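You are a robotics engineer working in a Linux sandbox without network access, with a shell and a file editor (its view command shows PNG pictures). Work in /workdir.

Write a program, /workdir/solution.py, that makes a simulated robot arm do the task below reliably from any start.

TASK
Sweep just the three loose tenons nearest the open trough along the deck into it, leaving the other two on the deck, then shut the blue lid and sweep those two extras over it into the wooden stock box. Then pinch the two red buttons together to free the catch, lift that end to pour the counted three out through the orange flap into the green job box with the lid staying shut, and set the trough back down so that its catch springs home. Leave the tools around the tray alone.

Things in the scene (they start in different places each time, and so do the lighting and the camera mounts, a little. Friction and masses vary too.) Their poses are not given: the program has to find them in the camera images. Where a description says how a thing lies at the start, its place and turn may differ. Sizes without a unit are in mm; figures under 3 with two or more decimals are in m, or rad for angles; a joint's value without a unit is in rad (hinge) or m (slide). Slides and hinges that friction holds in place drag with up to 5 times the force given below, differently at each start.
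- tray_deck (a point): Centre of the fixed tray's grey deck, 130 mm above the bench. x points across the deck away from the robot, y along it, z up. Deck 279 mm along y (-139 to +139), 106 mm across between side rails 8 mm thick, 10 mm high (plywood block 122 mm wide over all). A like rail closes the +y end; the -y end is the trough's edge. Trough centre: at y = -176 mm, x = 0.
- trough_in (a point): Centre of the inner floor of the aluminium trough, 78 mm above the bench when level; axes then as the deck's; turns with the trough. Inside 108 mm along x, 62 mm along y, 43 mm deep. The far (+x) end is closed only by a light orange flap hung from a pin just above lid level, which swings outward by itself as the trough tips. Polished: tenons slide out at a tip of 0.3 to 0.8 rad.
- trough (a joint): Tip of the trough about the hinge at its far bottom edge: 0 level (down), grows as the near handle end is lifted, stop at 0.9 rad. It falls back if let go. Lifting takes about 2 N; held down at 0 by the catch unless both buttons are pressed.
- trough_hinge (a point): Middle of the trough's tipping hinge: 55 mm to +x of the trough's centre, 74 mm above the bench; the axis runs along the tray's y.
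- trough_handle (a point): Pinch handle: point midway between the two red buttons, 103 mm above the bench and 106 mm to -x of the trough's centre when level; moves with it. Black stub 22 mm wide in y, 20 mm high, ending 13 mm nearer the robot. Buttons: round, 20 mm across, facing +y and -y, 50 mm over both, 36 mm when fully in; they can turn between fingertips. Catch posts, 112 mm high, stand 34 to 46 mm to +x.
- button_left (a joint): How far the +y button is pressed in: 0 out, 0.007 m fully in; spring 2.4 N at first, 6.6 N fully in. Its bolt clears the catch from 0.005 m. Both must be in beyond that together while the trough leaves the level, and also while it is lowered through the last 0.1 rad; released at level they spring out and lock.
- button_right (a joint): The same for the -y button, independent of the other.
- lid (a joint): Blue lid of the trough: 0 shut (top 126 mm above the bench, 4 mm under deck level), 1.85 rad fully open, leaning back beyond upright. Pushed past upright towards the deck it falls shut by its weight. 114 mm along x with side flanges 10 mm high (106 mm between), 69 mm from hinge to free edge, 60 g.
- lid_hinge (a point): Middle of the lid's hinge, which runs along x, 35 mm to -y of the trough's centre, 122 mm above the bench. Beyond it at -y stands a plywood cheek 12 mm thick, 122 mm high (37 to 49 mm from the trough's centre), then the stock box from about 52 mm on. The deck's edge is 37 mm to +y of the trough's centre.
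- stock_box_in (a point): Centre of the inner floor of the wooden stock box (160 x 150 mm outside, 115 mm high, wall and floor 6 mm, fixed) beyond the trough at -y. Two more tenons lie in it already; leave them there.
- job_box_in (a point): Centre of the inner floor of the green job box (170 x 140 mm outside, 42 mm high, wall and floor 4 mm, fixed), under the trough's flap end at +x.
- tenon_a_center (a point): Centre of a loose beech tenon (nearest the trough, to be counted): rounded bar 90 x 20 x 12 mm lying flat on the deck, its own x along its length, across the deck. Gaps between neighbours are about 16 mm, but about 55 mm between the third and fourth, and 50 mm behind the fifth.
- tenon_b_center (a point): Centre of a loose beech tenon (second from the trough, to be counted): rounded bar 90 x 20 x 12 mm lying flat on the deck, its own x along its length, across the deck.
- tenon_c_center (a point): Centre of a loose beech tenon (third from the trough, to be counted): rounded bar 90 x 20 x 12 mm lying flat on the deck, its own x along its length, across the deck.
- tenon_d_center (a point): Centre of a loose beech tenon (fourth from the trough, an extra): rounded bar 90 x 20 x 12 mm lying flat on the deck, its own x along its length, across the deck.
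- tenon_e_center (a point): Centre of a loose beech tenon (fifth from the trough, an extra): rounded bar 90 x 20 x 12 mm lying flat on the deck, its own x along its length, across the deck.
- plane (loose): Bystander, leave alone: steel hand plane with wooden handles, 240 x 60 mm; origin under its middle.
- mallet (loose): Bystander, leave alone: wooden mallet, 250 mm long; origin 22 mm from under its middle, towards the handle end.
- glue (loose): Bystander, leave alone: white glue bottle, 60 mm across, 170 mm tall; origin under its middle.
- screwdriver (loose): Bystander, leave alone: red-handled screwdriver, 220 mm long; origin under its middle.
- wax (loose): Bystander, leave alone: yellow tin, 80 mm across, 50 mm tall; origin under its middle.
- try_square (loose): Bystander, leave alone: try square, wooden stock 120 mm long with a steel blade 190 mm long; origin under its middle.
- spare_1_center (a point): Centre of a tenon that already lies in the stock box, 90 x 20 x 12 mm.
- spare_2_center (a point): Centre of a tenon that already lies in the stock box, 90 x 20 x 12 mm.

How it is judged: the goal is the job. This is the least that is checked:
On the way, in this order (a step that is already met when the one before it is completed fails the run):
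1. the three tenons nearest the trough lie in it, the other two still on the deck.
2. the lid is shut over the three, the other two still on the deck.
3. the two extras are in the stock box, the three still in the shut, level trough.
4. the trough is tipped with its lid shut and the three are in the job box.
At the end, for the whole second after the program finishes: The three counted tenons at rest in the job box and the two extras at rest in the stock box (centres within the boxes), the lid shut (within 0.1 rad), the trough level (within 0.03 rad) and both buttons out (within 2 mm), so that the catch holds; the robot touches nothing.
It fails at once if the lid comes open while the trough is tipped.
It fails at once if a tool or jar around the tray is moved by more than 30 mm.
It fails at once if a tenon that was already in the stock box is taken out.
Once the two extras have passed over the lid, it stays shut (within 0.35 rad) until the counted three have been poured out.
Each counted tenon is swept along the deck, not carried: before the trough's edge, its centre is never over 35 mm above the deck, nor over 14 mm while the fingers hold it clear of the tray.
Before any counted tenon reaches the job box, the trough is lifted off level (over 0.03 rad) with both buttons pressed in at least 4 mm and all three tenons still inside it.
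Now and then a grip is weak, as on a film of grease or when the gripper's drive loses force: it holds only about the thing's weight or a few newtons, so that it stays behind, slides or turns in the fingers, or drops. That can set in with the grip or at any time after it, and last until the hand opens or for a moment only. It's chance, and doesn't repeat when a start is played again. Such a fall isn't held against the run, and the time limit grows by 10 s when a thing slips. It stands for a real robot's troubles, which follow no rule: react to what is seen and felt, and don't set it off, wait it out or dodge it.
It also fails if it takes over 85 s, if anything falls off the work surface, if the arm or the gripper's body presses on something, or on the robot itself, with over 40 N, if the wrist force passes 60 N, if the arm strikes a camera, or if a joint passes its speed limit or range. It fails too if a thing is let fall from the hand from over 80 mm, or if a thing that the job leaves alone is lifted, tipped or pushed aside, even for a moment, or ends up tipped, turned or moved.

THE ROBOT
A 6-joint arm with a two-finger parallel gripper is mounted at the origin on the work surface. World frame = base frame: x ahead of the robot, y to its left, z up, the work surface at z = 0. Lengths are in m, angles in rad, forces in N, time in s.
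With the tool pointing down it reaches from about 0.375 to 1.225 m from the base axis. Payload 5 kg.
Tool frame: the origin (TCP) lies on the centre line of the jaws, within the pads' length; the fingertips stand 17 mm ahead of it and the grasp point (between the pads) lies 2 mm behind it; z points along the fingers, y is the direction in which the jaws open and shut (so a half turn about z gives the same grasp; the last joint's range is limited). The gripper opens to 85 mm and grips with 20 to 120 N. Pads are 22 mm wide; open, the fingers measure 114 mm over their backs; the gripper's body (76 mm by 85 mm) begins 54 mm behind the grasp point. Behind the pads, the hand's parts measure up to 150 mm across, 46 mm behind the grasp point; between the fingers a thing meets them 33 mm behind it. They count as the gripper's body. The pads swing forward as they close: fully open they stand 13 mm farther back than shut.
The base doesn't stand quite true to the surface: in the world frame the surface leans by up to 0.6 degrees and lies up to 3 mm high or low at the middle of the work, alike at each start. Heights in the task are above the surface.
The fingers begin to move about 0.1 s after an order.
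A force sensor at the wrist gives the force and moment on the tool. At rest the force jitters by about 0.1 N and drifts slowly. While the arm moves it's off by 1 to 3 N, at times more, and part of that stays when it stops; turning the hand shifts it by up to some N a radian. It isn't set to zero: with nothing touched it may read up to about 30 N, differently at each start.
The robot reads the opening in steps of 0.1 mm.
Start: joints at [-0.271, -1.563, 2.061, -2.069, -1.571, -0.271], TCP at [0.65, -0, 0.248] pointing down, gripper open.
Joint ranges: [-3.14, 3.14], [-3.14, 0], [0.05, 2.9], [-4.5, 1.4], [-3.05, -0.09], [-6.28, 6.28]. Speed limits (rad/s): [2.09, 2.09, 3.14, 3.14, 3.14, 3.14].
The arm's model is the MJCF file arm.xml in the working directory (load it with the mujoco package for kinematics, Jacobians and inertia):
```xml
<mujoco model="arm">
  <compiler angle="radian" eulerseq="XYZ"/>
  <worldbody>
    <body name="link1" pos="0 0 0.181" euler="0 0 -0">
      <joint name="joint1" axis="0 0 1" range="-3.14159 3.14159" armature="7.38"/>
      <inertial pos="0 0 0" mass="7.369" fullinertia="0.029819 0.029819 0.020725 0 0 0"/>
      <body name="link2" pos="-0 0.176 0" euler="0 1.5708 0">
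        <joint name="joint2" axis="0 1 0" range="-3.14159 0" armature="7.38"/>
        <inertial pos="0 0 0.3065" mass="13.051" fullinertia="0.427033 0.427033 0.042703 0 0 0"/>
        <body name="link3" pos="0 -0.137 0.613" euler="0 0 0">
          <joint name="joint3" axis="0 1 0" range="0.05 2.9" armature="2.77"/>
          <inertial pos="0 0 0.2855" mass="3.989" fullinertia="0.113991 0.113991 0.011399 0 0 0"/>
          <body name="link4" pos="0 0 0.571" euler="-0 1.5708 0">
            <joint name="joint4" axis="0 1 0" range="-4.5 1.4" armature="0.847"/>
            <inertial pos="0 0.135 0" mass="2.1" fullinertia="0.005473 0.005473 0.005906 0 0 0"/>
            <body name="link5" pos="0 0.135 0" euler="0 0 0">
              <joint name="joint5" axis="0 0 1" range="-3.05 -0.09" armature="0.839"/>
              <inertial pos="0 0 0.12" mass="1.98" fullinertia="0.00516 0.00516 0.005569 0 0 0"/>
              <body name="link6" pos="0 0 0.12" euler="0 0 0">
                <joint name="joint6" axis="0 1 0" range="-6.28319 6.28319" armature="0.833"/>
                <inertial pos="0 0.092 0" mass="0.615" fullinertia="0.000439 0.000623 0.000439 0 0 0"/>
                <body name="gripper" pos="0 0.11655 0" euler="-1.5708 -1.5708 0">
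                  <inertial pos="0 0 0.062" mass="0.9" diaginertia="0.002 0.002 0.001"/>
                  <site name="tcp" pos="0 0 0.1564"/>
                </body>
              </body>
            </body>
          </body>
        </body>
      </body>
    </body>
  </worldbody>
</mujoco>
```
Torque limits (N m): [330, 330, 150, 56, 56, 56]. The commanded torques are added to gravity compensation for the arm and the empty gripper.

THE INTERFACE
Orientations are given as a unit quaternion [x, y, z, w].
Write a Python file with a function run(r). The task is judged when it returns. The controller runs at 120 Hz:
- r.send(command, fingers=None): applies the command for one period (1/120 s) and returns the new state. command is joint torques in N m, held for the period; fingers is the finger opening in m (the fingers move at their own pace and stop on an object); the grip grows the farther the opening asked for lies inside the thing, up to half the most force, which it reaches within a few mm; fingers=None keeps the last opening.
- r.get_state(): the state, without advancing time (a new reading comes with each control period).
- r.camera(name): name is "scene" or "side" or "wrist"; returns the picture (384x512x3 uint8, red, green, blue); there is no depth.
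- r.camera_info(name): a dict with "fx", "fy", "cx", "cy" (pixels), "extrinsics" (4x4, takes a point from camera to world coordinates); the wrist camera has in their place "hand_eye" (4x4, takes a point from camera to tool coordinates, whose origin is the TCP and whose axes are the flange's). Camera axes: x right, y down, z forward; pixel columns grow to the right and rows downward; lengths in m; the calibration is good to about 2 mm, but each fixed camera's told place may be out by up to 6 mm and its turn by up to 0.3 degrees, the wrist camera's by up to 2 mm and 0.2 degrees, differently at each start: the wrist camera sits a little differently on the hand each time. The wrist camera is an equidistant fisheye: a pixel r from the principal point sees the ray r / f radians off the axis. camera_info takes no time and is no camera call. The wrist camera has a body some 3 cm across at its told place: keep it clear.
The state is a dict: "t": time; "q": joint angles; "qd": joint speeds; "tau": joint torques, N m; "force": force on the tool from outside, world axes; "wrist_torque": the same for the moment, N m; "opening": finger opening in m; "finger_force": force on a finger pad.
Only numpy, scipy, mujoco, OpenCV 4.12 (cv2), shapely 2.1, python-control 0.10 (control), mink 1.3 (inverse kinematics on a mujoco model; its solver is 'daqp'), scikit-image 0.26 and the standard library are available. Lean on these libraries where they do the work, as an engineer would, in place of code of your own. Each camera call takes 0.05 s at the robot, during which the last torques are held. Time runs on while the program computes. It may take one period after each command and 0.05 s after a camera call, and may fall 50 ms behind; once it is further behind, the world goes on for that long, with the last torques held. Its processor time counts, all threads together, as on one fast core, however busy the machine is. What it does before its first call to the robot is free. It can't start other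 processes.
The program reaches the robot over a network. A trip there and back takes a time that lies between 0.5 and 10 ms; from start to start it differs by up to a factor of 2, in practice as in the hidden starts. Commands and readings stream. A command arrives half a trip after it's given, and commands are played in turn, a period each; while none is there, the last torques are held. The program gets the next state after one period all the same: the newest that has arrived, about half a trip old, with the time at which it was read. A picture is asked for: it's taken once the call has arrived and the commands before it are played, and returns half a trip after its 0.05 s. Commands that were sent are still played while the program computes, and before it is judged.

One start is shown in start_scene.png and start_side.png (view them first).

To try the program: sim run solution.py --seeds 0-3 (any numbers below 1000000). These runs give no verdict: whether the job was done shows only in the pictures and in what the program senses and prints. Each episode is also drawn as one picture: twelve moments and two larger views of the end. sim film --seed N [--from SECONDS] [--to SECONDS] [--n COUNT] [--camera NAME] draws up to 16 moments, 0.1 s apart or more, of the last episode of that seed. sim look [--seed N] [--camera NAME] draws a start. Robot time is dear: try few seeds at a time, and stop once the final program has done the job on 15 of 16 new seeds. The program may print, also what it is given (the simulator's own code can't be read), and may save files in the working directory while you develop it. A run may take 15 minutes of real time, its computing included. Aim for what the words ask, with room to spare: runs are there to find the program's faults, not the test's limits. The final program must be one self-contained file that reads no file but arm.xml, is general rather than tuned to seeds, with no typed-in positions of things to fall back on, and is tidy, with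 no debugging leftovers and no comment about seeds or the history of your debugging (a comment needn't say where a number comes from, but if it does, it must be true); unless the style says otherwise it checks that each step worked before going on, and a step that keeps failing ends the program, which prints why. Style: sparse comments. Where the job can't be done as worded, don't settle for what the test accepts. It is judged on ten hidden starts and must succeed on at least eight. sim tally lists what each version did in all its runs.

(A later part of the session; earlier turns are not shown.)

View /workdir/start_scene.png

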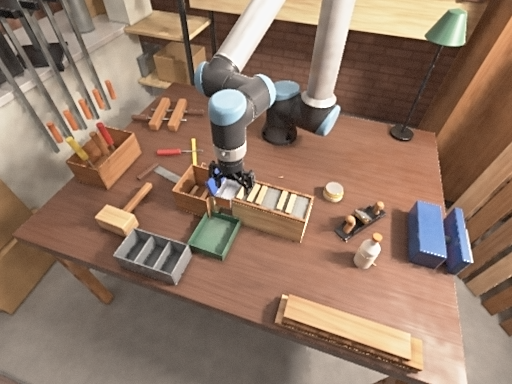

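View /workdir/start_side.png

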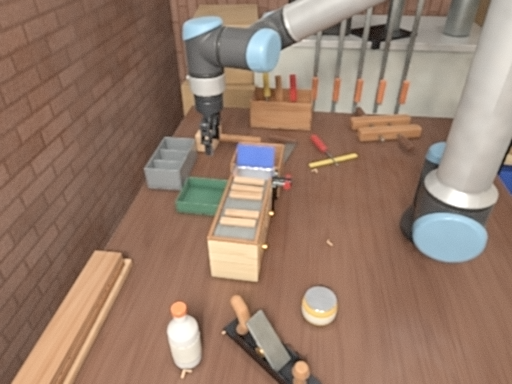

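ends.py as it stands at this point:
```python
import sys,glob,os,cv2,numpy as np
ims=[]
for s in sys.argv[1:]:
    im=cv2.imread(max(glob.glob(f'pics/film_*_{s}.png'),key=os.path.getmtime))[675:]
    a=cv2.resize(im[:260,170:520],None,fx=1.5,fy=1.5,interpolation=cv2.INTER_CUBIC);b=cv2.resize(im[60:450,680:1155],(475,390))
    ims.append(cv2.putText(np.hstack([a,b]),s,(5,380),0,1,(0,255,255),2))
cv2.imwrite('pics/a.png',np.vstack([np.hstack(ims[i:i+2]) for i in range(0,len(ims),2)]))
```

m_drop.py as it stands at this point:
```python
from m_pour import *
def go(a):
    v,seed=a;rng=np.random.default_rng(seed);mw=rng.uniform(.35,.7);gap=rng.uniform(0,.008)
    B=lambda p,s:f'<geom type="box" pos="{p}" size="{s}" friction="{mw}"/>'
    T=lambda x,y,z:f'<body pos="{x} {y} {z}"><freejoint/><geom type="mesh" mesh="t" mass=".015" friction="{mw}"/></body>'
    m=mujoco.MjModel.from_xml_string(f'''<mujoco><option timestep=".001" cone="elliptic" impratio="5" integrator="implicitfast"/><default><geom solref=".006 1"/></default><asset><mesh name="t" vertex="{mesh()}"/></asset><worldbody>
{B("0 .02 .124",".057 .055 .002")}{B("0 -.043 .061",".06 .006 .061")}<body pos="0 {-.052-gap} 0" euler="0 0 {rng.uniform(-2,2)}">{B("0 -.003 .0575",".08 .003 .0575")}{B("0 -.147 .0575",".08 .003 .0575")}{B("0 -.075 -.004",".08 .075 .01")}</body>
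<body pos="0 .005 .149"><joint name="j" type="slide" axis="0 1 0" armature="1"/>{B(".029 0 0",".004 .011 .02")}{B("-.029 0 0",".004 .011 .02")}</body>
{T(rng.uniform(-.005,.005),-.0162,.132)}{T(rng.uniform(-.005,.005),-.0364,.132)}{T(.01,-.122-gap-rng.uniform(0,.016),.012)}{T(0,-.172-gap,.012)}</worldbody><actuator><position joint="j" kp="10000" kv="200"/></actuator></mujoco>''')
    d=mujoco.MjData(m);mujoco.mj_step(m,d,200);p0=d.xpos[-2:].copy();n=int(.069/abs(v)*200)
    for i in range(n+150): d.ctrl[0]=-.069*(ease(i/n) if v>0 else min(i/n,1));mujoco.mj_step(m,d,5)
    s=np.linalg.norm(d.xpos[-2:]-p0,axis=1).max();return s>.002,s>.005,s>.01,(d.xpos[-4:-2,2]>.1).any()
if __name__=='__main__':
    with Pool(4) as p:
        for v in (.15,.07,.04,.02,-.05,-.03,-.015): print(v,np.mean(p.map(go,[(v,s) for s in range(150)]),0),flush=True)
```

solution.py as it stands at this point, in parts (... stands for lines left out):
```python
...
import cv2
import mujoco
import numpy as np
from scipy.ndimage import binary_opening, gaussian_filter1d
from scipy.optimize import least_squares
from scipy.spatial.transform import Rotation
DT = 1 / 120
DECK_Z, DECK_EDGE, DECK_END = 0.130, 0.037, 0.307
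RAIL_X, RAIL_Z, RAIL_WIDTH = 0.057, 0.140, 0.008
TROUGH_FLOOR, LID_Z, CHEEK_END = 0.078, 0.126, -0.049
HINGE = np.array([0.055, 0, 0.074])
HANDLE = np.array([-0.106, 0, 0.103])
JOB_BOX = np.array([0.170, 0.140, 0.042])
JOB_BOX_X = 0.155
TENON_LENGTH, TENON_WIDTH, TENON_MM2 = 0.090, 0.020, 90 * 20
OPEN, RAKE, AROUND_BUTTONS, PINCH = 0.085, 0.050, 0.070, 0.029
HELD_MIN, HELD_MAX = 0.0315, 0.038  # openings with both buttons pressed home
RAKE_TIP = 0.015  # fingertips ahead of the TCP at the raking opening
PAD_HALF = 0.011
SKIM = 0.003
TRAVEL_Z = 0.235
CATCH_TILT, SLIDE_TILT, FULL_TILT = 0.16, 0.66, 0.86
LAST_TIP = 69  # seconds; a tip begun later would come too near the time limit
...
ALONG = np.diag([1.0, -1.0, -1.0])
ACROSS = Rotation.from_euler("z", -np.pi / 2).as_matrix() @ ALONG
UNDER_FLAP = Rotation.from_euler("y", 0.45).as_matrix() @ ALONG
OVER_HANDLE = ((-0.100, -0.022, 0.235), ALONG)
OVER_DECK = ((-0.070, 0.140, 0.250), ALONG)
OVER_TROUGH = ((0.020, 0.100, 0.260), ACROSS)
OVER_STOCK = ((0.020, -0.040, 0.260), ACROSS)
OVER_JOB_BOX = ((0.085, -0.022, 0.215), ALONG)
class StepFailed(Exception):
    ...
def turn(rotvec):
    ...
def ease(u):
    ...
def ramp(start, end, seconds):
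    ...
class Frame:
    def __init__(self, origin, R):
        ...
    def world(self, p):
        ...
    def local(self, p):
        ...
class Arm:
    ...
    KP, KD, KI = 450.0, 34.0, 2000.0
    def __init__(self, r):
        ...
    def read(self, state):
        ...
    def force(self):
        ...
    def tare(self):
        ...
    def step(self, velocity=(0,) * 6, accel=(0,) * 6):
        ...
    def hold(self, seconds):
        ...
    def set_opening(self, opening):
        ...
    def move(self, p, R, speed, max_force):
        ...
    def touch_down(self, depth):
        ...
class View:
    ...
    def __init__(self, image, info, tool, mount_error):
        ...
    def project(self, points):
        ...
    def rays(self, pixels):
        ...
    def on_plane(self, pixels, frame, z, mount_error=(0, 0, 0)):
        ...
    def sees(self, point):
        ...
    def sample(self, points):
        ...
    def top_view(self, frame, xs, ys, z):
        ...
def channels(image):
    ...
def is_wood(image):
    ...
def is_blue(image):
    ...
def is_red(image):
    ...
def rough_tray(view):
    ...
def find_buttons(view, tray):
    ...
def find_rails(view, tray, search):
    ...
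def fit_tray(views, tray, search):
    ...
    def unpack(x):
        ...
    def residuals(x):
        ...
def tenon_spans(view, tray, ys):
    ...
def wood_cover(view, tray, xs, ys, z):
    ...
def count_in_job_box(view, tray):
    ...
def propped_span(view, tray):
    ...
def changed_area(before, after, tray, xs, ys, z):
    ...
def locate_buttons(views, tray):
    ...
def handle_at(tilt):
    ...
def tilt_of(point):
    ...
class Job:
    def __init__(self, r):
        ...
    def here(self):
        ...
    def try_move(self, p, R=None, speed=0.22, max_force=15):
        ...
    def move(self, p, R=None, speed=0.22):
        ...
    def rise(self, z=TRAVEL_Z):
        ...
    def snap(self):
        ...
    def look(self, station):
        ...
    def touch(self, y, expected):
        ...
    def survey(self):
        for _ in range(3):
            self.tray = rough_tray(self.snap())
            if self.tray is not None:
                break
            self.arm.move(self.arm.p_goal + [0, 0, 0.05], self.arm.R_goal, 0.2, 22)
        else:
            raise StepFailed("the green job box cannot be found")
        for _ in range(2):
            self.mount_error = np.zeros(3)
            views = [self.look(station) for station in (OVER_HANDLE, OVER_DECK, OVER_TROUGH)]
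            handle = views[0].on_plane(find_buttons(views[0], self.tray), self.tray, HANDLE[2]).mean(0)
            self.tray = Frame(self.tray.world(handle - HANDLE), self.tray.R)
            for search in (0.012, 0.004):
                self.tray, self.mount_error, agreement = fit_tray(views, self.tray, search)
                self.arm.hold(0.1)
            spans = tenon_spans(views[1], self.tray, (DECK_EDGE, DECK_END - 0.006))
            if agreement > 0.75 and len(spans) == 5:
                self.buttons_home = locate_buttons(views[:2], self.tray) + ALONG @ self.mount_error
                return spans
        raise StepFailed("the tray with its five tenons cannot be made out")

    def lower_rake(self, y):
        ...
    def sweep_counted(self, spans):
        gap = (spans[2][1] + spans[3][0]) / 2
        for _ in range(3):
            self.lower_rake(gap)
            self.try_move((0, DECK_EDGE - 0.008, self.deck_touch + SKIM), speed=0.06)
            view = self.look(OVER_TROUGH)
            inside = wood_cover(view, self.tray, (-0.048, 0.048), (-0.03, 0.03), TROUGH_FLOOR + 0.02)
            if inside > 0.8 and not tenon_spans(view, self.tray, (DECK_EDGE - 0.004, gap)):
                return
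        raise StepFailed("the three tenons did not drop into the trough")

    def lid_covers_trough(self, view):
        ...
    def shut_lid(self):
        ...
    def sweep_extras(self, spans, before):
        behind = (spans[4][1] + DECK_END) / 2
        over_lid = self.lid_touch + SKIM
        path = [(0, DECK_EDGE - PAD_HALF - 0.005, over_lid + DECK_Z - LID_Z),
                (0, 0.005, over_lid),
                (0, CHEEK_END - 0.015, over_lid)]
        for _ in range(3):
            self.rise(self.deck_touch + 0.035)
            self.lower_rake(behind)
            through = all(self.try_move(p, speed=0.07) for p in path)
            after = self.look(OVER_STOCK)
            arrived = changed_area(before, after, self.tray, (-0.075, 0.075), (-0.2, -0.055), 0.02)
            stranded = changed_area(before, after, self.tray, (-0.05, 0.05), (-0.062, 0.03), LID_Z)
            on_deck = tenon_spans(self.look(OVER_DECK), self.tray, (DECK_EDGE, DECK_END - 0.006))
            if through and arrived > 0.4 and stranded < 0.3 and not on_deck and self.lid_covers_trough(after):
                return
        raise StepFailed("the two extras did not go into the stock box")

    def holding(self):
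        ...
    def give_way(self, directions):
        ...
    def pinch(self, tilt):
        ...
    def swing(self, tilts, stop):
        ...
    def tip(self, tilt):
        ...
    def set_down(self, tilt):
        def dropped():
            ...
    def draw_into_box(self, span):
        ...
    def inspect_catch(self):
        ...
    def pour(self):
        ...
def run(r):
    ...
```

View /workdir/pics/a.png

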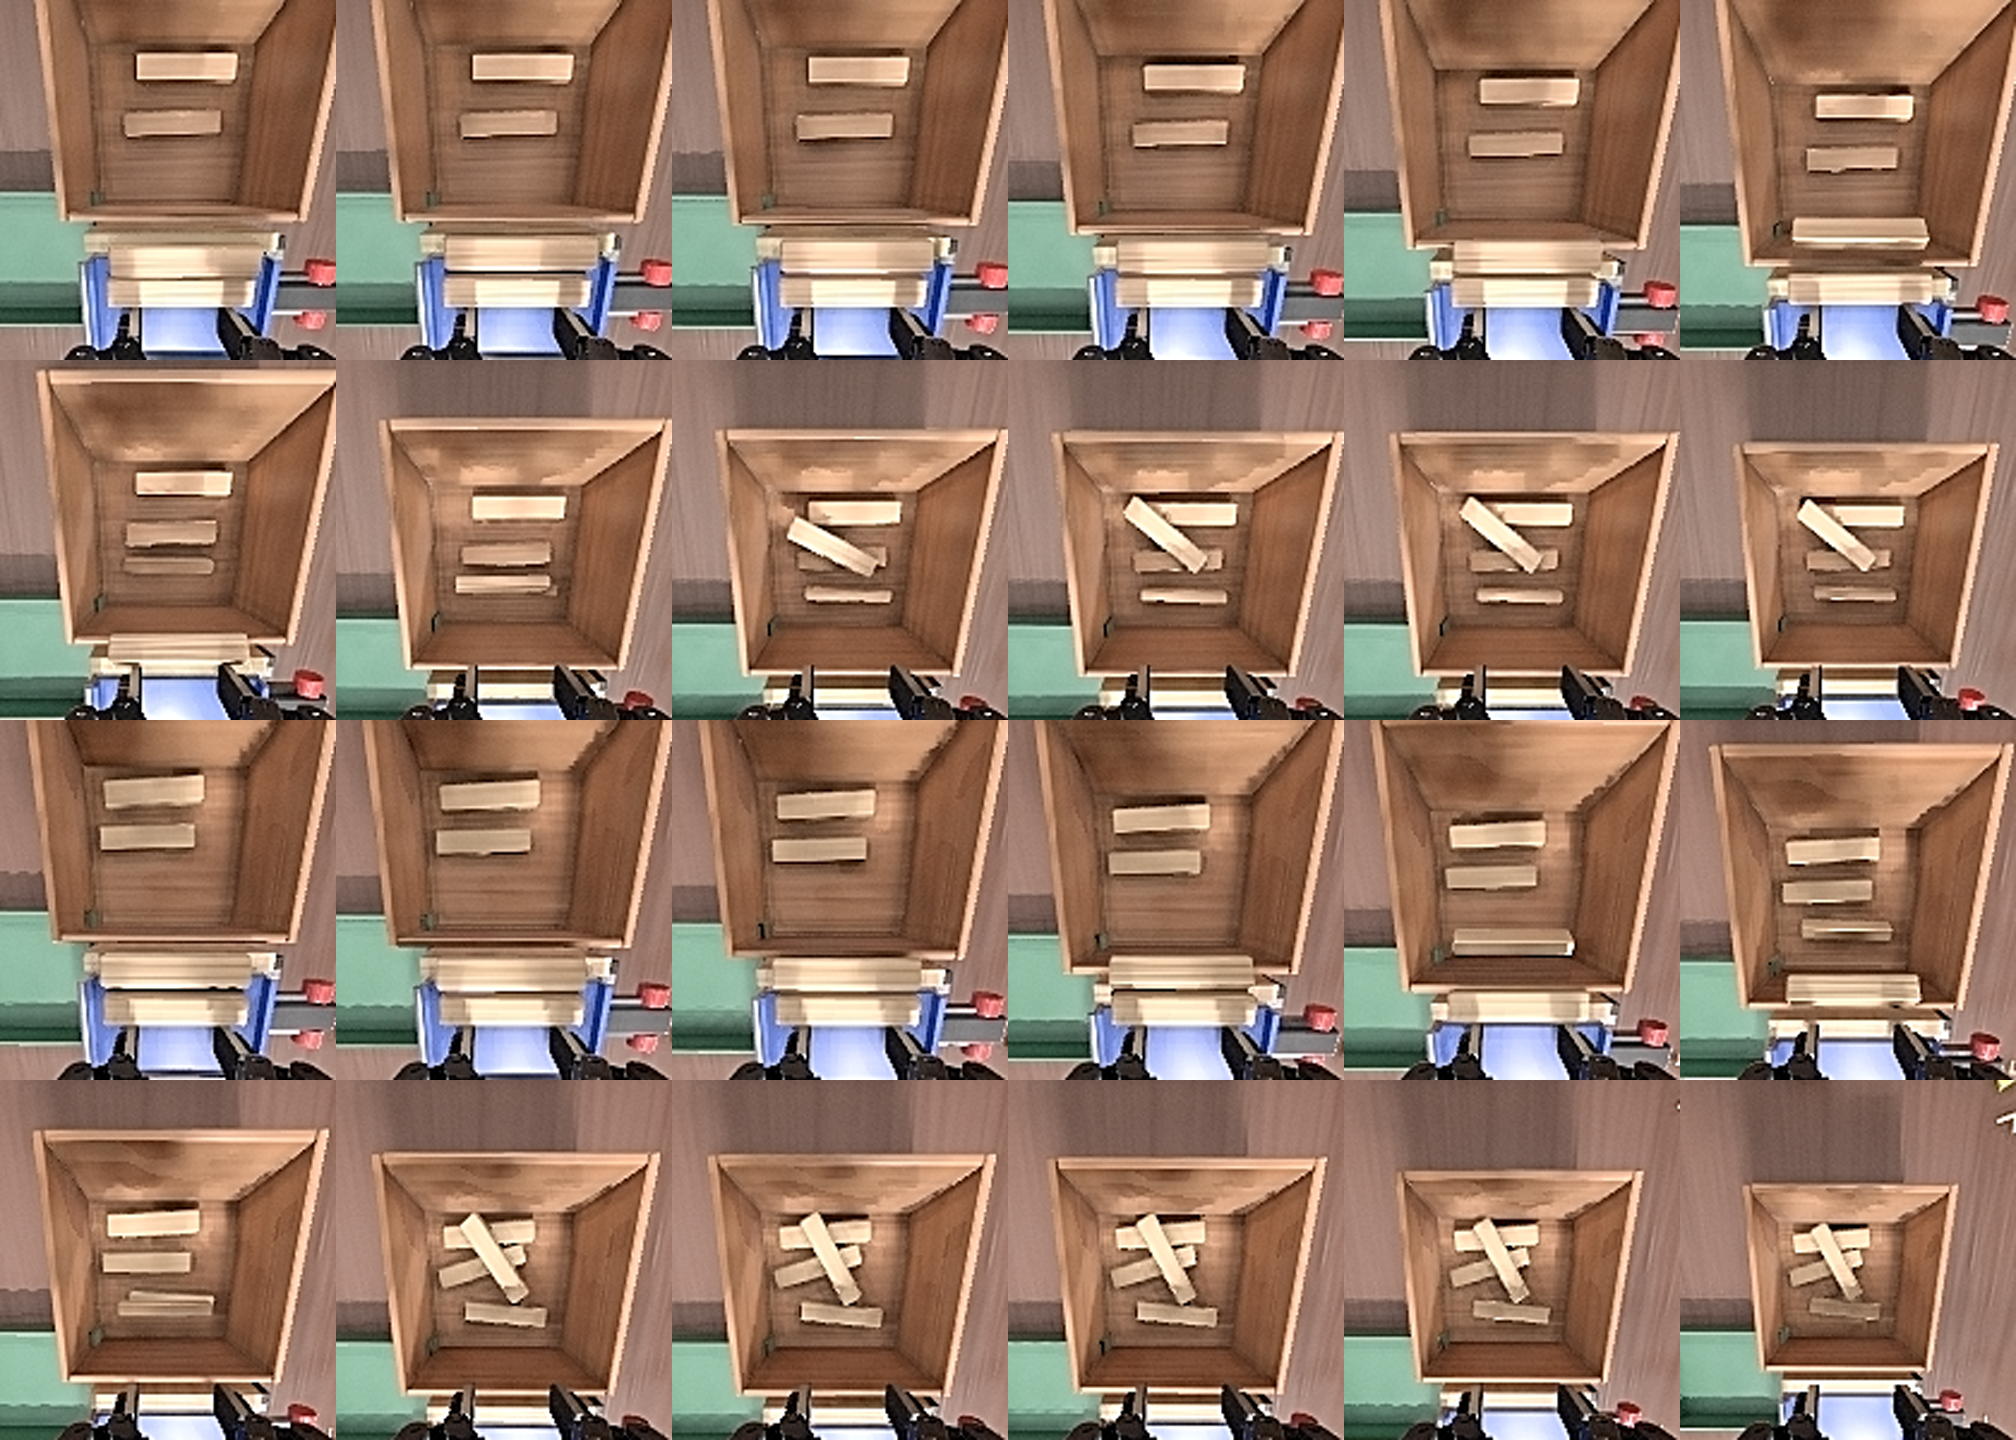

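```bash
cd /workdir; python - <<'E'
s=open('m_drop.py').read()
s=s.replace("mw=rng.uniform(.35,.7);gap=rng.uniform(0,.008)","mw=rng.uniform(.22,.45);gap=rng.uniform(-.001,.004)").replace('pos="0 .005 .149"','pos="0 .021 .149"').replace("-.0162,.132","-.0002,.132").replace("-.0364,.132","-.0204,.132").replace("rng.uniform(-2,2)","rng.uniform(-.5,.5)")
s=s[:s.index("    d=mujoco")]+'''    d=mujoco.MjData(m);mujoco.mj_step(m,d,200);ends=lambda:np.array([d.xpos[i]+k*d.xmat[i].reshape(3,3)[:,0] for i in(-1,-2) for k in(-.045,.045)]);p0=ends();y=.021
    for e,T in v+[(-.064,.6)]:
        n=int(T*200)
        for i in range(n): d.ctrl[0]=y+(e-y)*ease((i+1)/n)-.021;mujoco.mj_step(m,d,5)
        y=e
    s=np.linalg.norm(ends()-p0,axis=1).max();return s>.002,s>.005,s>.01,(d.xpos[-4:-2,2]>.1).any(),d.xpos[-3,1],d.xpos[-4,1]
if __name__=='__main__':
    np.set_printoptions(precision=3,suppress=True)
    P=[[(.005,.25),(-.064,1.)],[(-.064,4.)]]+[[(a,T),(-.064,T2)] for a in(-.02,-.025) for T in(.3,.42,.55,.75) for T2 in (1.,2.2)]
    with Pool(4) as p:
        for v in P: print(v,np.mean(p.map(go,[(v,s) for s in range(200)]),0),flush=True)
'''
open('m_drop2.py','w').write(s)
E
python m_drop2.py
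```

```text
[(0.005, 0.25), (-0.064, 1.0)] [ 0.585  0.345  0.145  0.    -0.102 -0.097]
[(-0.064, 4.0)] [ 0.575  0.245  0.04   0.    -0.111 -0.091]
[(-0.02, 0.3), (-0.064, 1.0)] [ 0.61   0.365  0.155  0.    -0.11  -0.089]
[(-0.02, 0.3), (-0.064, 2.2)] [ 0.62   0.365  0.155  0.    -0.11  -0.088]
[(-0.02, 0.42), (-0.064, 1.0)] [ 0.53   0.275  0.12   0.    -0.106 -0.089]
[(-0.02, 0.42), (-0.064, 2.2)] [ 0.575  0.29   0.13   0.    -0.106 -0.091]
[(-0.02, 0.55), (-0.064, 1.0)] [ 0.445  0.21   0.055  0.    -0.102 -0.09 ]
[(-0.02, 0.55), (-0.064, 2.2)] [ 0.5    0.24   0.05   0.    -0.102 -0.091]
[(-0.02, 0.75), (-0.064, 1.0)] [ 0.505  0.22   0.03   0.    -0.107 -0.089]
[(-0.02, 0.75), (-0.064, 2.2)] [ 0.525  0.205  0.02   0.    -0.107 -0.089]
[(-0.025, 0.3), (-0.064, 1.0)] [ 0.705  0.525  0.31   0.    -0.112 -0.088]
[(-0.025, 0.3), (-0.064, 2.2)] [ 0.695  0.53   0.31   0.    -0.112 -0.088]
[(-0.025, 0.42), (-0.064, 1.0)] [ 0.55   0.345  0.1    0.    -0.109 -0.088]
[(-0.025, 0.42), (-0.064, 2.2)] [ 0.57   0.345  0.115  0.    -0.108 -0.088]
[(-0.025, 0.55), (-0.064, 1.0)] [ 0.525  0.315  0.12   0.    -0.107 -0.089]
[(-0.025, 0.55), (-0.064, 2.2)] [ 0.515  0.29   0.11   0.    -0.107 -0.089]
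[(-0.025, 0.75), (-0.064, 1.0)] [ 0.47   0.195  0.045  0.    -0.104 -0.09 ]
[(-0.025, 0.75), (-0.064, 2.2)] [ 0.475  0.185  0.045  0.    -0.104 -0.09 ]
```

```bash
cd /workdir; cat > e5.py <<'E'
exec(open('ed.py').read())
between("        over_lid = self.lid_touch","        for _ in range(3):\n            self.rise(self.deck",'''        over_lid, off_deck = self.lid_touch + SKIM, DECK_EDGE - PAD_HALF - 0.006
        # The extras go over the cheek gently and one at a time, to land short of the spares.
        path = [(off_deck, over_lid + DECK_Z - LID_Z, 0.08),
                (off_deck, over_lid, 0.02),
                (CHEEK_END + 0.027, over_lid, 0.055),
                (CHEEK_END - 0.016, over_lid, 0.03)]
''')
rep("all(self.try_move(p, speed=0.07) for p in path)","all(self.try_move((0, y, z), speed=speed) for y, z, speed in path)")
open('solution.py','w').write(s)
E
python e5.py; sed -n '1,45p;255,600p' solution.py; sim run solution.py --seeds 200-205; python ends.py 200 201 202 203 204 205
```

View /workdir/pics/a.png

```text
"""Count three tenons into the trough, clear the extras over its lid, and pour the three out.

The tray frame has its origin on the bench under the trough's centre and the deck's axes.
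"""
import cv2
import mujoco
import numpy as np
from scipy.ndimage import binary_opening, gaussian_filter1d
from scipy.optimize import least_squares
from scipy.spatial.transform import Rotation

DT = 1 / 120

DECK_Z, DECK_EDGE, DECK_END = 0.130, 0.037, 0.307
RAIL_X, RAIL_Z, RAIL_WIDTH = 0.057, 0.140, 0.008
TROUGH_FLOOR, LID_Z, CHEEK_END = 0.078, 0.126, -0.049
HINGE = np.array([0.055, 0, 0.074])
HANDLE = np.array([-0.106, 0, 0.103])
JOB_BOX = np.array([0.170, 0.140, 0.042])
JOB_BOX_X = 0.155
TENON_LENGTH, TENON_WIDTH, TENON_MM2 = 0.090, 0.020, 90 * 20

OPEN, RAKE, AROUND_BUTTONS, PINCH = 0.085, 0.050, 0.070, 0.029
HELD_MIN, HELD_MAX = 0.0315, 0.038  # openings with both buttons pressed home
RAKE_TIP = 0.015  # fingertips ahead of the TCP at the raking opening
PAD_HALF = 0.011
SKIM = 0.003
TRAVEL_Z = 0.235
CATCH_TILT, SLIDE_TILT, FULL_TILT = 0.16, 0.66, 0.86
LAST_TIP = 69  # seconds; a tip begun later would come too near the time limit

# Tool orientations in the tray frame: the jaws open along the deck or across it.
ALONG = np.diag([1.0, -1.0, -1.0])
ACROSS = Rotation.from_euler("z", -np.pi / 2).as_matrix() @ ALONG
UNDER_FLAP = Rotation.from_euler("y", 0.45).as_matrix() @ ALONG

OVER_HANDLE = ((-0.100, -0.022, 0.235), ALONG)
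OVER_DECK = ((-0.070, 0.140, 0.250), ALONG)
OVER_TROUGH = ((0.020, 0.100, 0.260), ACROSS)
OVER_STOCK = ((0.020, -0.040, 0.260), ACROSS)
OVER_JOB_BOX = ((0.085, -0.022, 0.215), ALONG)


class StepFailed(Exception):
    pass
    width = round(RAIL_WIDTH / pitch)
    across = np.arange(-search - RAIL_WIDTH / 2, search + RAIL_WIDTH / 2, pitch)
    along = np.linspace(-0.008, 0.008, 9)
    pixels, axes, values = [], [], []
    for axis, xy in spots:
        spot, normal, tangent = np.r_[xy, RAIL_Z], np.eye(3)[axis], np.eye(3)[1 - axis]
        if not view.sees(tray.world(spot)):
            continue
        strip = spot + across[:, None] * normal + along[:, None, None] * tangent
        r, _, b = channels(view.sample(tray.world(strip)).mean(0))
        slope = gaussian_filter1d(r - b, 2, order=1)
        score = np.maximum(slope[:-width], 0) * np.maximum(-slope[width:], 0)
        pixels.append(view.project(tray.world(spot + across[score.argmax() + width // 2] * normal)))
        axes.append(axis)
        values.append(spot[axis])
    return np.array(pixels), np.array(axes), np.array(values)


def fit_tray(views, tray, search):
    """Fits the tray frame and the camera's mounting error to the rails and the buttons."""
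    rails = [find_rails(v, tray, search) for v in views]
    buttons = find_buttons(views[0], tray)

    def unpack(x):
        return Frame(tray.world(x[:3]), tray.R @ turn(x[3:6])), np.r_[x[6:], 0]

    def residuals(x):
        frame, mount = unpack(x)
        out = [np.choose(axes, v.on_plane(pixels, frame, RAIL_Z, mount).T) - values
               for v, (pixels, axes, values) in zip(views, rails)]
        out.append(2 * (views[0].on_plane(buttons, frame, HANDLE[2], mount).mean(0) - HANDLE)[:2])
        return 1000 * np.concatenate(out + [0.2 * frame.R[2, :2], 0.3 * mount[:2]])

    fit = least_squares(residuals, np.zeros(8), loss="soft_l1", f_scale=0.5, x_scale=0.01, ftol=1e-4)
    return *unpack(fit.x), np.mean(np.abs(fit.fun) < 1.5)


def tenon_spans(view, tray, ys):
    """The (front, back) in y of every tenon lying across the track, nearest the stock box first."""
    patch = view.top_view(tray, (-0.036, 0.036), ys, DECK_Z + 0.008)
    r, _, b = channels(patch)
    lit = r - b > 0.4 * cv2.dilate(r - b, np.ones((1, 25), np.uint8))
    wood = is_wood(patch * lit[..., None])
    _, _, stats, _ = cv2.connectedComponentsWithStats(wood)
    spans = []
    for left, _, width, _, area in sorted(stats[1:].tolist()):
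        count = round(0.001 * area / len(wood) / (1.15 * TENON_WIDTH))
        edges = ys[0] + 0.001 * np.linspace(left, left + width, count + 1)
        spans += zip(edges[:-1], edges[1:])
    return spans


def wood_cover(view, tray, xs, ys, z):
    """Area of wood in a patch, in tenons lying flat."""
    return is_wood(view.top_view(tray, xs, ys, z)).sum() / TENON_MM2


def count_in_job_box(view, tray):
    """Tenons that can be told apart from above; dark seams separate those that touch."""
    patch = view.top_view(tray, (0.068, 0.235), (-0.062, 0.066), 0.02)
    red = channels(patch)[0]
    seams = red < 0.86 * cv2.morphologyEx(red, cv2.MORPH_CLOSE, np.ones((7, 7), np.uint8))
    bars = cv2.morphologyEx(is_wood(patch) * ~seams, cv2.MORPH_OPEN, np.ones((5, 5), np.uint8))
    count = 0
    for outline in cv2.findContours(bars, cv2.RETR_EXTERNAL, cv2.CHAIN_APPROX_NONE)[0]:
        area, length = cv2.contourArea(outline) / TENON_MM2, 0.001 * max(cv2.minAreaRect(outline)[1])
        if area > 0.3:
            count += max(int(np.ceil(area / 1.15)), 2 if length > 1.12 * TENON_LENGTH else 1)
    return count


def propped_span(view, tray):
    """Extent in y of the tenons that lean over the job box's near rim, or None."""
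    rim, ys = JOB_BOX_X - JOB_BOX[0] / 2, (-0.042, 0.05)
    r, g, _ = channels(view.top_view(tray, (rim, rim + 0.009), ys, JOB_BOX[2]))
    hidden = ((r > 1.08 * g) & (r > 70)).all(0)
    columns = np.flatnonzero(binary_opening(hidden, np.ones(9)))
    return ys[0] + 0.001 * columns[[0, -1]] if len(columns) else None


def changed_area(before, after, tray, xs, ys, z):
    """Area of a patch that differs between two pictures from one pose, in tenons lying flat."""
    a, b = (np.log(v.top_view(tray, xs, ys, z) + 10) for v in (before, after))
    change = np.abs(b - a - np.median(b - a, axis=(0, 1))).max(-1) > 0.12
    return cv2.morphologyEx(change.astype(np.uint8), cv2.MORPH_OPEN, np.ones((4, 4), np.uint8)).sum() / TENON_MM2


def locate_buttons(views, tray):
    """Both buttons in the tray frame, by triangulation."""
    A, b = np.zeros((2, 3, 3)), np.zeros((2, 3, 1))
    for view in views:
        d = view.rays(find_buttons(view, tray))
        off_ray = np.eye(3) - d[:, :, None] * d[:, None, :]
        A += off_ray
        b += off_ray @ view.eye.origin[:, None]
    return tray.local(np.linalg.solve(A, b)[..., 0])


def handle_at(tilt):
    return HINGE + turn([0, tilt, 0]) @ (HANDLE - HINGE)


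def tilt_of(point):
    x, _, z = point - HINGE
    x0, _, z0 = HANDLE - HINGE
    return np.arctan2(z, -x) - np.arctan2(z0, -x0)


class Job:
    def __init__(self, r):
        self.arm = Arm(r)
        self.r = r
        self.camera_info = r.camera_info("wrist")
        self.mount_error = np.zeros(3)
        self.tray = None
        self.buttons_home = None
        self.deck_touch = DECK_Z + RAKE_TIP  # TCP heights with the fingertips on deck and lid
        self.lid_touch = LID_Z + RAKE_TIP

    @property
    def here(self):
        return self.tray.local(self.arm.p_goal)

    def try_move(self, p, R=None, speed=0.22, max_force=15):
        R = self.arm.R_goal if R is None else self.tray.R @ R
        return self.arm.move(self.tray.world(p), R, speed, max_force)

    def move(self, p, R=None, speed=0.22):
        if not self.try_move(p, R, speed, max_force=22):
            raise StepFailed("the hand met something in its way")

    def rise(self, z=TRAVEL_Z):
        if self.here[2] < z - 0.001:
            self.move(np.r_[self.here[:2], z])

    def snap(self):
        self.arm.hold(0.12)
        tool = Frame(self.arm.p, self.arm.R)
        view = View(self.r.camera("wrist"), self.camera_info, tool, self.mount_error)
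        self.arm.hold(0.04)
        return view

    def look(self, station):
        self.rise(0.215)
        self.move(*station)
        return self.snap()

    def touch(self, y, expected):
        """TCP height at which the raking fingertips land at y, or None if not near the expected."""
        self.move((0, y, expected + 0.03), ACROSS)
        self.arm.set_opening(RAKE)
        if not self.try_move((0, y, expected + 0.005), speed=0.04, max_force=12):
            return None
        contact = self.arm.touch_down(0.012)
        return None if contact is None else self.tray.local(contact)[2]

    def survey(self):
        for _ in range(3):
            self.tray = rough_tray(self.snap())
            if self.tray is not None:
                break
            self.arm.move(self.arm.p_goal + [0, 0, 0.05], self.arm.R_goal, 0.2, 22)
        else:
            raise StepFailed("the green job box cannot be found")
        for _ in range(2):
            self.mount_error = np.zeros(3)
            views = [self.look(station) for station in (OVER_HANDLE, OVER_DECK, OVER_TROUGH)]
            handle = views[0].on_plane(find_buttons(views[0], self.tray), self.tray, HANDLE[2]).mean(0)
            self.tray = Frame(self.tray.world(handle - HANDLE), self.tray.R)
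            for search in (0.012, 0.004):
                self.tray, self.mount_error, agreement = fit_tray(views, self.tray, search)
                self.arm.hold(0.1)
            spans = tenon_spans(views[1], self.tray, (DECK_EDGE, DECK_END - 0.006))
            if agreement > 0.75 and len(spans) == 5:
                self.buttons_home = locate_buttons(views[:2], self.tray) + ALONG @ self.mount_error
                return spans
        raise StepFailed("the tray with its five tenons cannot be made out")

    def lower_rake(self, y):
        self.arm.fingers = RAKE
        for _ in range(2):
            height = self.touch(y, self.deck_touch)
            if height is not None:
                self.deck_touch = height
                self.move((0, y, height + SKIM))
                return
        raise StepFailed("the fingertips did not find the deck behind the tenons")

    def sweep_counted(self, spans):
        gap = (spans[2][1] + spans[3][0]) / 2
        for _ in range(3):
            self.lower_rake(gap)
            self.try_move((0, DECK_EDGE - 0.008, self.deck_touch + SKIM), speed=0.06)
            view = self.look(OVER_TROUGH)
            inside = wood_cover(view, self.tray, (-0.048, 0.048), (-0.03, 0.03), TROUGH_FLOOR + 0.02)
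            if inside > 0.8 and not tenon_spans(view, self.tray, (DECK_EDGE - 0.004, gap)):
                return
        raise StepFailed("the three tenons did not drop into the trough")

    def lid_covers_trough(self, view):
        return is_blue(view.top_view(self.tray, (-0.045, 0.045), (-0.025, 0.028), LID_Z)).mean() > 0.8

    def shut_lid(self):
        """Shuts the lid and returns a picture of it with the stock box."""
        push_z = 0.166 + RAKE_TIP
        for _ in range(3):
            self.move((0, -0.085, TRAVEL_Z))
            self.move((0, -0.085, push_z))
            self.try_move((0, -0.018, push_z), speed=0.06)
            view = self.look(OVER_STOCK)
            if self.lid_covers_trough(view):
                height = self.touch(0.015, self.deck_touch + LID_Z - DECK_Z)
                if height is not None and height < self.deck_touch:
                    self.lid_touch = height
                    return view
                self.rise()
        raise StepFailed("the lid does not shut")

    def sweep_extras(self, spans, before):
        behind = (spans[4][1] + DECK_END) / 2
        over_lid, off_deck = self.lid_touch + SKIM, DECK_EDGE - PAD_HALF - 0.006
        # The extras go over the cheek gently and one at a time, to land short of the spares.
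        path = [(off_deck, over_lid + DECK_Z - LID_Z, 0.08),
                (off_deck, over_lid, 0.02),
                (CHEEK_END + 0.027, over_lid, 0.055),
                (CHEEK_END - 0.016, over_lid, 0.03)]
        for _ in range(3):
            self.rise(self.deck_touch + 0.035)
            self.lower_rake(behind)
            through = all(self.try_move((0, y, z), speed=speed) for y, z, speed in path)
            after = self.look(OVER_STOCK)
            arrived = changed_area(before, after, self.tray, (-0.075, 0.075), (-0.2, -0.055), 0.02)
            stranded = changed_area(before, after, self.tray, (-0.05, 0.05), (-0.062, 0.03), LID_Z)
            on_deck = tenon_spans(self.look(OVER_DECK), self.tray, (DECK_EDGE, DECK_END - 0.006))
            if through and arrived > 0.4 and stranded < 0.3 and not on_deck and self.lid_covers_trough(after):
                return
        raise StepFailed("the two extras did not go into the stock box")

    def holding(self):
        return HELD_MIN < self.arm.opening < HELD_MAX

    def give_way(self, directions):
        """Goal shift for one period that relieves the force along the given tray directions."""
        push = directions @ (self.arm.force @ self.tray.R)
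        return (push - np.clip(push, -2, 2)) @ directions * 0.001 * DT

    def pinch(self, tilt):
        arm, target = self.arm, handle_at(tilt)
        arm.fingers = AROUND_BUTTONS
        self.move(target + [0, 0, 0.07], ALONG)
        arm.set_opening(AROUND_BUTTONS)
        if not self.try_move(target - [0, 0, 0.004], speed=0.08, max_force=12):
            return False
        arm.tare()
        for opening in np.r_[np.linspace(0.054, PINCH, 100), np.full(40, PINCH)]:
            arm.fingers = opening
            arm.p_goal = self.tray.world(self.here + self.give_way(np.eye(3)))
            arm.step()
        return self.holding()

    def swing(self, tilts, stop):
        """Carries the handle round the hinge until stop(resisting force); returns the tilt reached."""
        arm = self.arm
        for last, tilt in zip(tilts, tilts[1:]):
            point = handle_at(tilt)
            stride = point - handle_at(last)
            radial = (point - HINGE) / np.linalg.norm(point - HINGE)
            arm.p_goal = self.tray.world(self.here + stride + self.give_way(np.array([radial, (0, 1, 0)])))
            arm.step(np.r_[self.tray.R @ stride / DT, 0, 0, 0])
            ahead = np.sign(tilts[-1] - tilts[0]) * np.array([radial[2], 0, -radial[0]])
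            if stop(-arm.force @ self.tray.R @ ahead) or np.linalg.norm(arm.force) > 45:
                return tilt
        return tilts[-1]

    def tip(self, tilt):
        """Returns the tilt reached and whether the grip lasted at full tilt."""
        # A brisk lift to a moderate slope sends the tenons out fast and flat, so they clear the flap.
        tilts = np.r_[ramp(tilt, CATCH_TILT, 0.7),
                      ramp(CATCH_TILT, SLIDE_TILT, 0.8), ramp(SLIDE_TILT, SLIDE_TILT, 0.4),
                      ramp(SLIDE_TILT, FULL_TILT, 0.7), ramp(FULL_TILT, FULL_TILT, 1.0)]
        tilt = self.swing(tilts, lambda load: load > 22 or not self.holding())
        return tilt, tilt > FULL_TILT - 0.03 and self.holding()

    def set_down(self, tilt):
        def dropped():
            return self.arm.opening < HELD_MIN

        if tilt > CATCH_TILT:
            tilt = self.swing(ramp(tilt, CATCH_TILT, 0.6 + 1.3 * tilt), lambda load: load > 15 or dropped())
        self.swing(np.arange(tilt, -0.05, -0.09 * DT), lambda load: load > 8 or dropped())

    def draw_into_box(self, span):
        """Takes hold of tenons propped under the flap and slides them on into the job box."""
        arm, approach = self.arm, UNDER_FLAP[:, 2]
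        grip = np.array([JOB_BOX_X - JOB_BOX[0] / 2 + 0.029, span.mean(), JOB_BOX[2] + 0.004])
        around = min(np.ptp(span) + 0.016, OPEN)
        self.move(grip - 0.12 * approach, UNDER_FLAP)
        arm.set_opening(around)
        if self.try_move(grip, speed=0.08, max_force=12):
            for opening in np.linspace(around, 0.008, 120):
                arm.fingers = max(opening, arm.opening - 0.008)
                arm.p_goal = self.tray.world(self.here + self.give_way(np.eye(3)))
                arm.step()
            self.try_move(self.here + [0.045, 0, 0.004], speed=0.06, max_force=20)
            arm.set_opening(around)
        self.move(self.here - 0.12 * approach)

    def inspect_catch(self):
        """The trough's tilt, and whether it is level with both buttons out."""
        views = [self.look(OVER_DECK), self.look(OVER_HANDLE)]
        shift = locate_buttons(views, self.tray) - self.buttons_home
        tilt = tilt_of(HANDLE + shift.mean(0))
        if not self.lid_covers_trough(views[1]):
            raise StepFailed("the lid has come open")
        return max(tilt, 0), tilt < 0.03 and np.abs(shift[:, 1]).max() < 0.0015

    def pour(self):
        tilt, full_tips, poured = 0.0, 0, False
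        for _ in range(5):
            if self.pinch(tilt):
                if not poured:
                    tilt, full = self.tip(tilt)
                    full_tips += full
                self.set_down(tilt)
            if not self.holding():
                print("The grip on the buttons did not hold.")
            self.arm.set_opening(AROUND_BUTTONS)
            view = self.look(OVER_JOB_BOX)
            seen, propped = count_in_job_box(view, self.tray), propped_span(view, self.tray)
            if propped is not None:
                print("A tenon is propped under the flap; drawing it into the box.")
                self.draw_into_box(propped)
            tilt, latched = self.inspect_catch()
            # One tenon can hide another, so a short count earns one extra tip only.
            poured = propped is None and full_tips >= (1 if seen >= 3 else 2)
            if latched and (poured or self.arm.time > LAST_TIP):
                break
        if not latched:
            raise StepFailed("the catch did not spring home")
        if seen < 3:
            raise StepFailed(f"only {seen} tenons can be told apart in the job box")
        if not poured:
            raise StepFailed("no pour went through cleanly")


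def run(r):
seed 200: ran (43.46 s)
  peaks (forces smoothed over 0.04 s; joint_speed as a share of its limit): {'wrist_N': 16.67, 'joint_speed': 0.6}
  printed:
    Done: three tenons poured, two in stock, lid shut, catch home.
seed 201: ran (43.37 s)
  peaks (forces smoothed over 0.04 s; joint_speed as a share of its limit): {'wrist_N': 17.13, 'joint_speed': 0.61}
  printed:
    Done: three tenons poured, two in stock, lid shut, catch home.
seed 202: ran (43.21 s)
  peaks (forces smoothed over 0.04 s; joint_speed as a share of its limit): {'wrist_N': 18.16, 'joint_speed': 0.61}
  printed:
    Done: three tenons poured, two in stock, lid shut, catch home.
seed 203: ran (43.15 s)
  peaks (forces smoothed over 0.04 s; joint_speed as a share of its limit): {'wrist_N': 15.45, 'joint_speed': 0.6}
  printed:
    Done: three tenons poured, two in stock, lid shut, catch home.
seed 204: ran (43.41 s)
  peaks (forces smoothed over 0.04 s; joint_speed as a share of its limit): {'wrist_N': 16.61, 'joint_speed': 0.6}
  printed:
    Done: three tenons poured, two in stock, lid shut, catch home.
seed 205: ran (43.41 s)
  peaks (forces smoothed over 0.04 s; joint_speed as a share of its limit): {'wrist_N': 15.08, 'joint_speed': 0.6}
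  printed:
    Done: three tenons poured, two in stock, lid shut, catch home.
seed 200 drawn, picture: /workdir/pics/film_30_200.png
seed 201 drawn, picture: /workdir/pics/film_30_201.png
seed 202 drawn, picture: /workdir/pics/film_30_202.png
seed 203 drawn, picture: /workdir/pics/film_30_203.png
seed 204 drawn, picture: /workdir/pics/film_30_204.png
seed 205 drawn, picture: /workdir/pics/film_30_205.png
6 run
```

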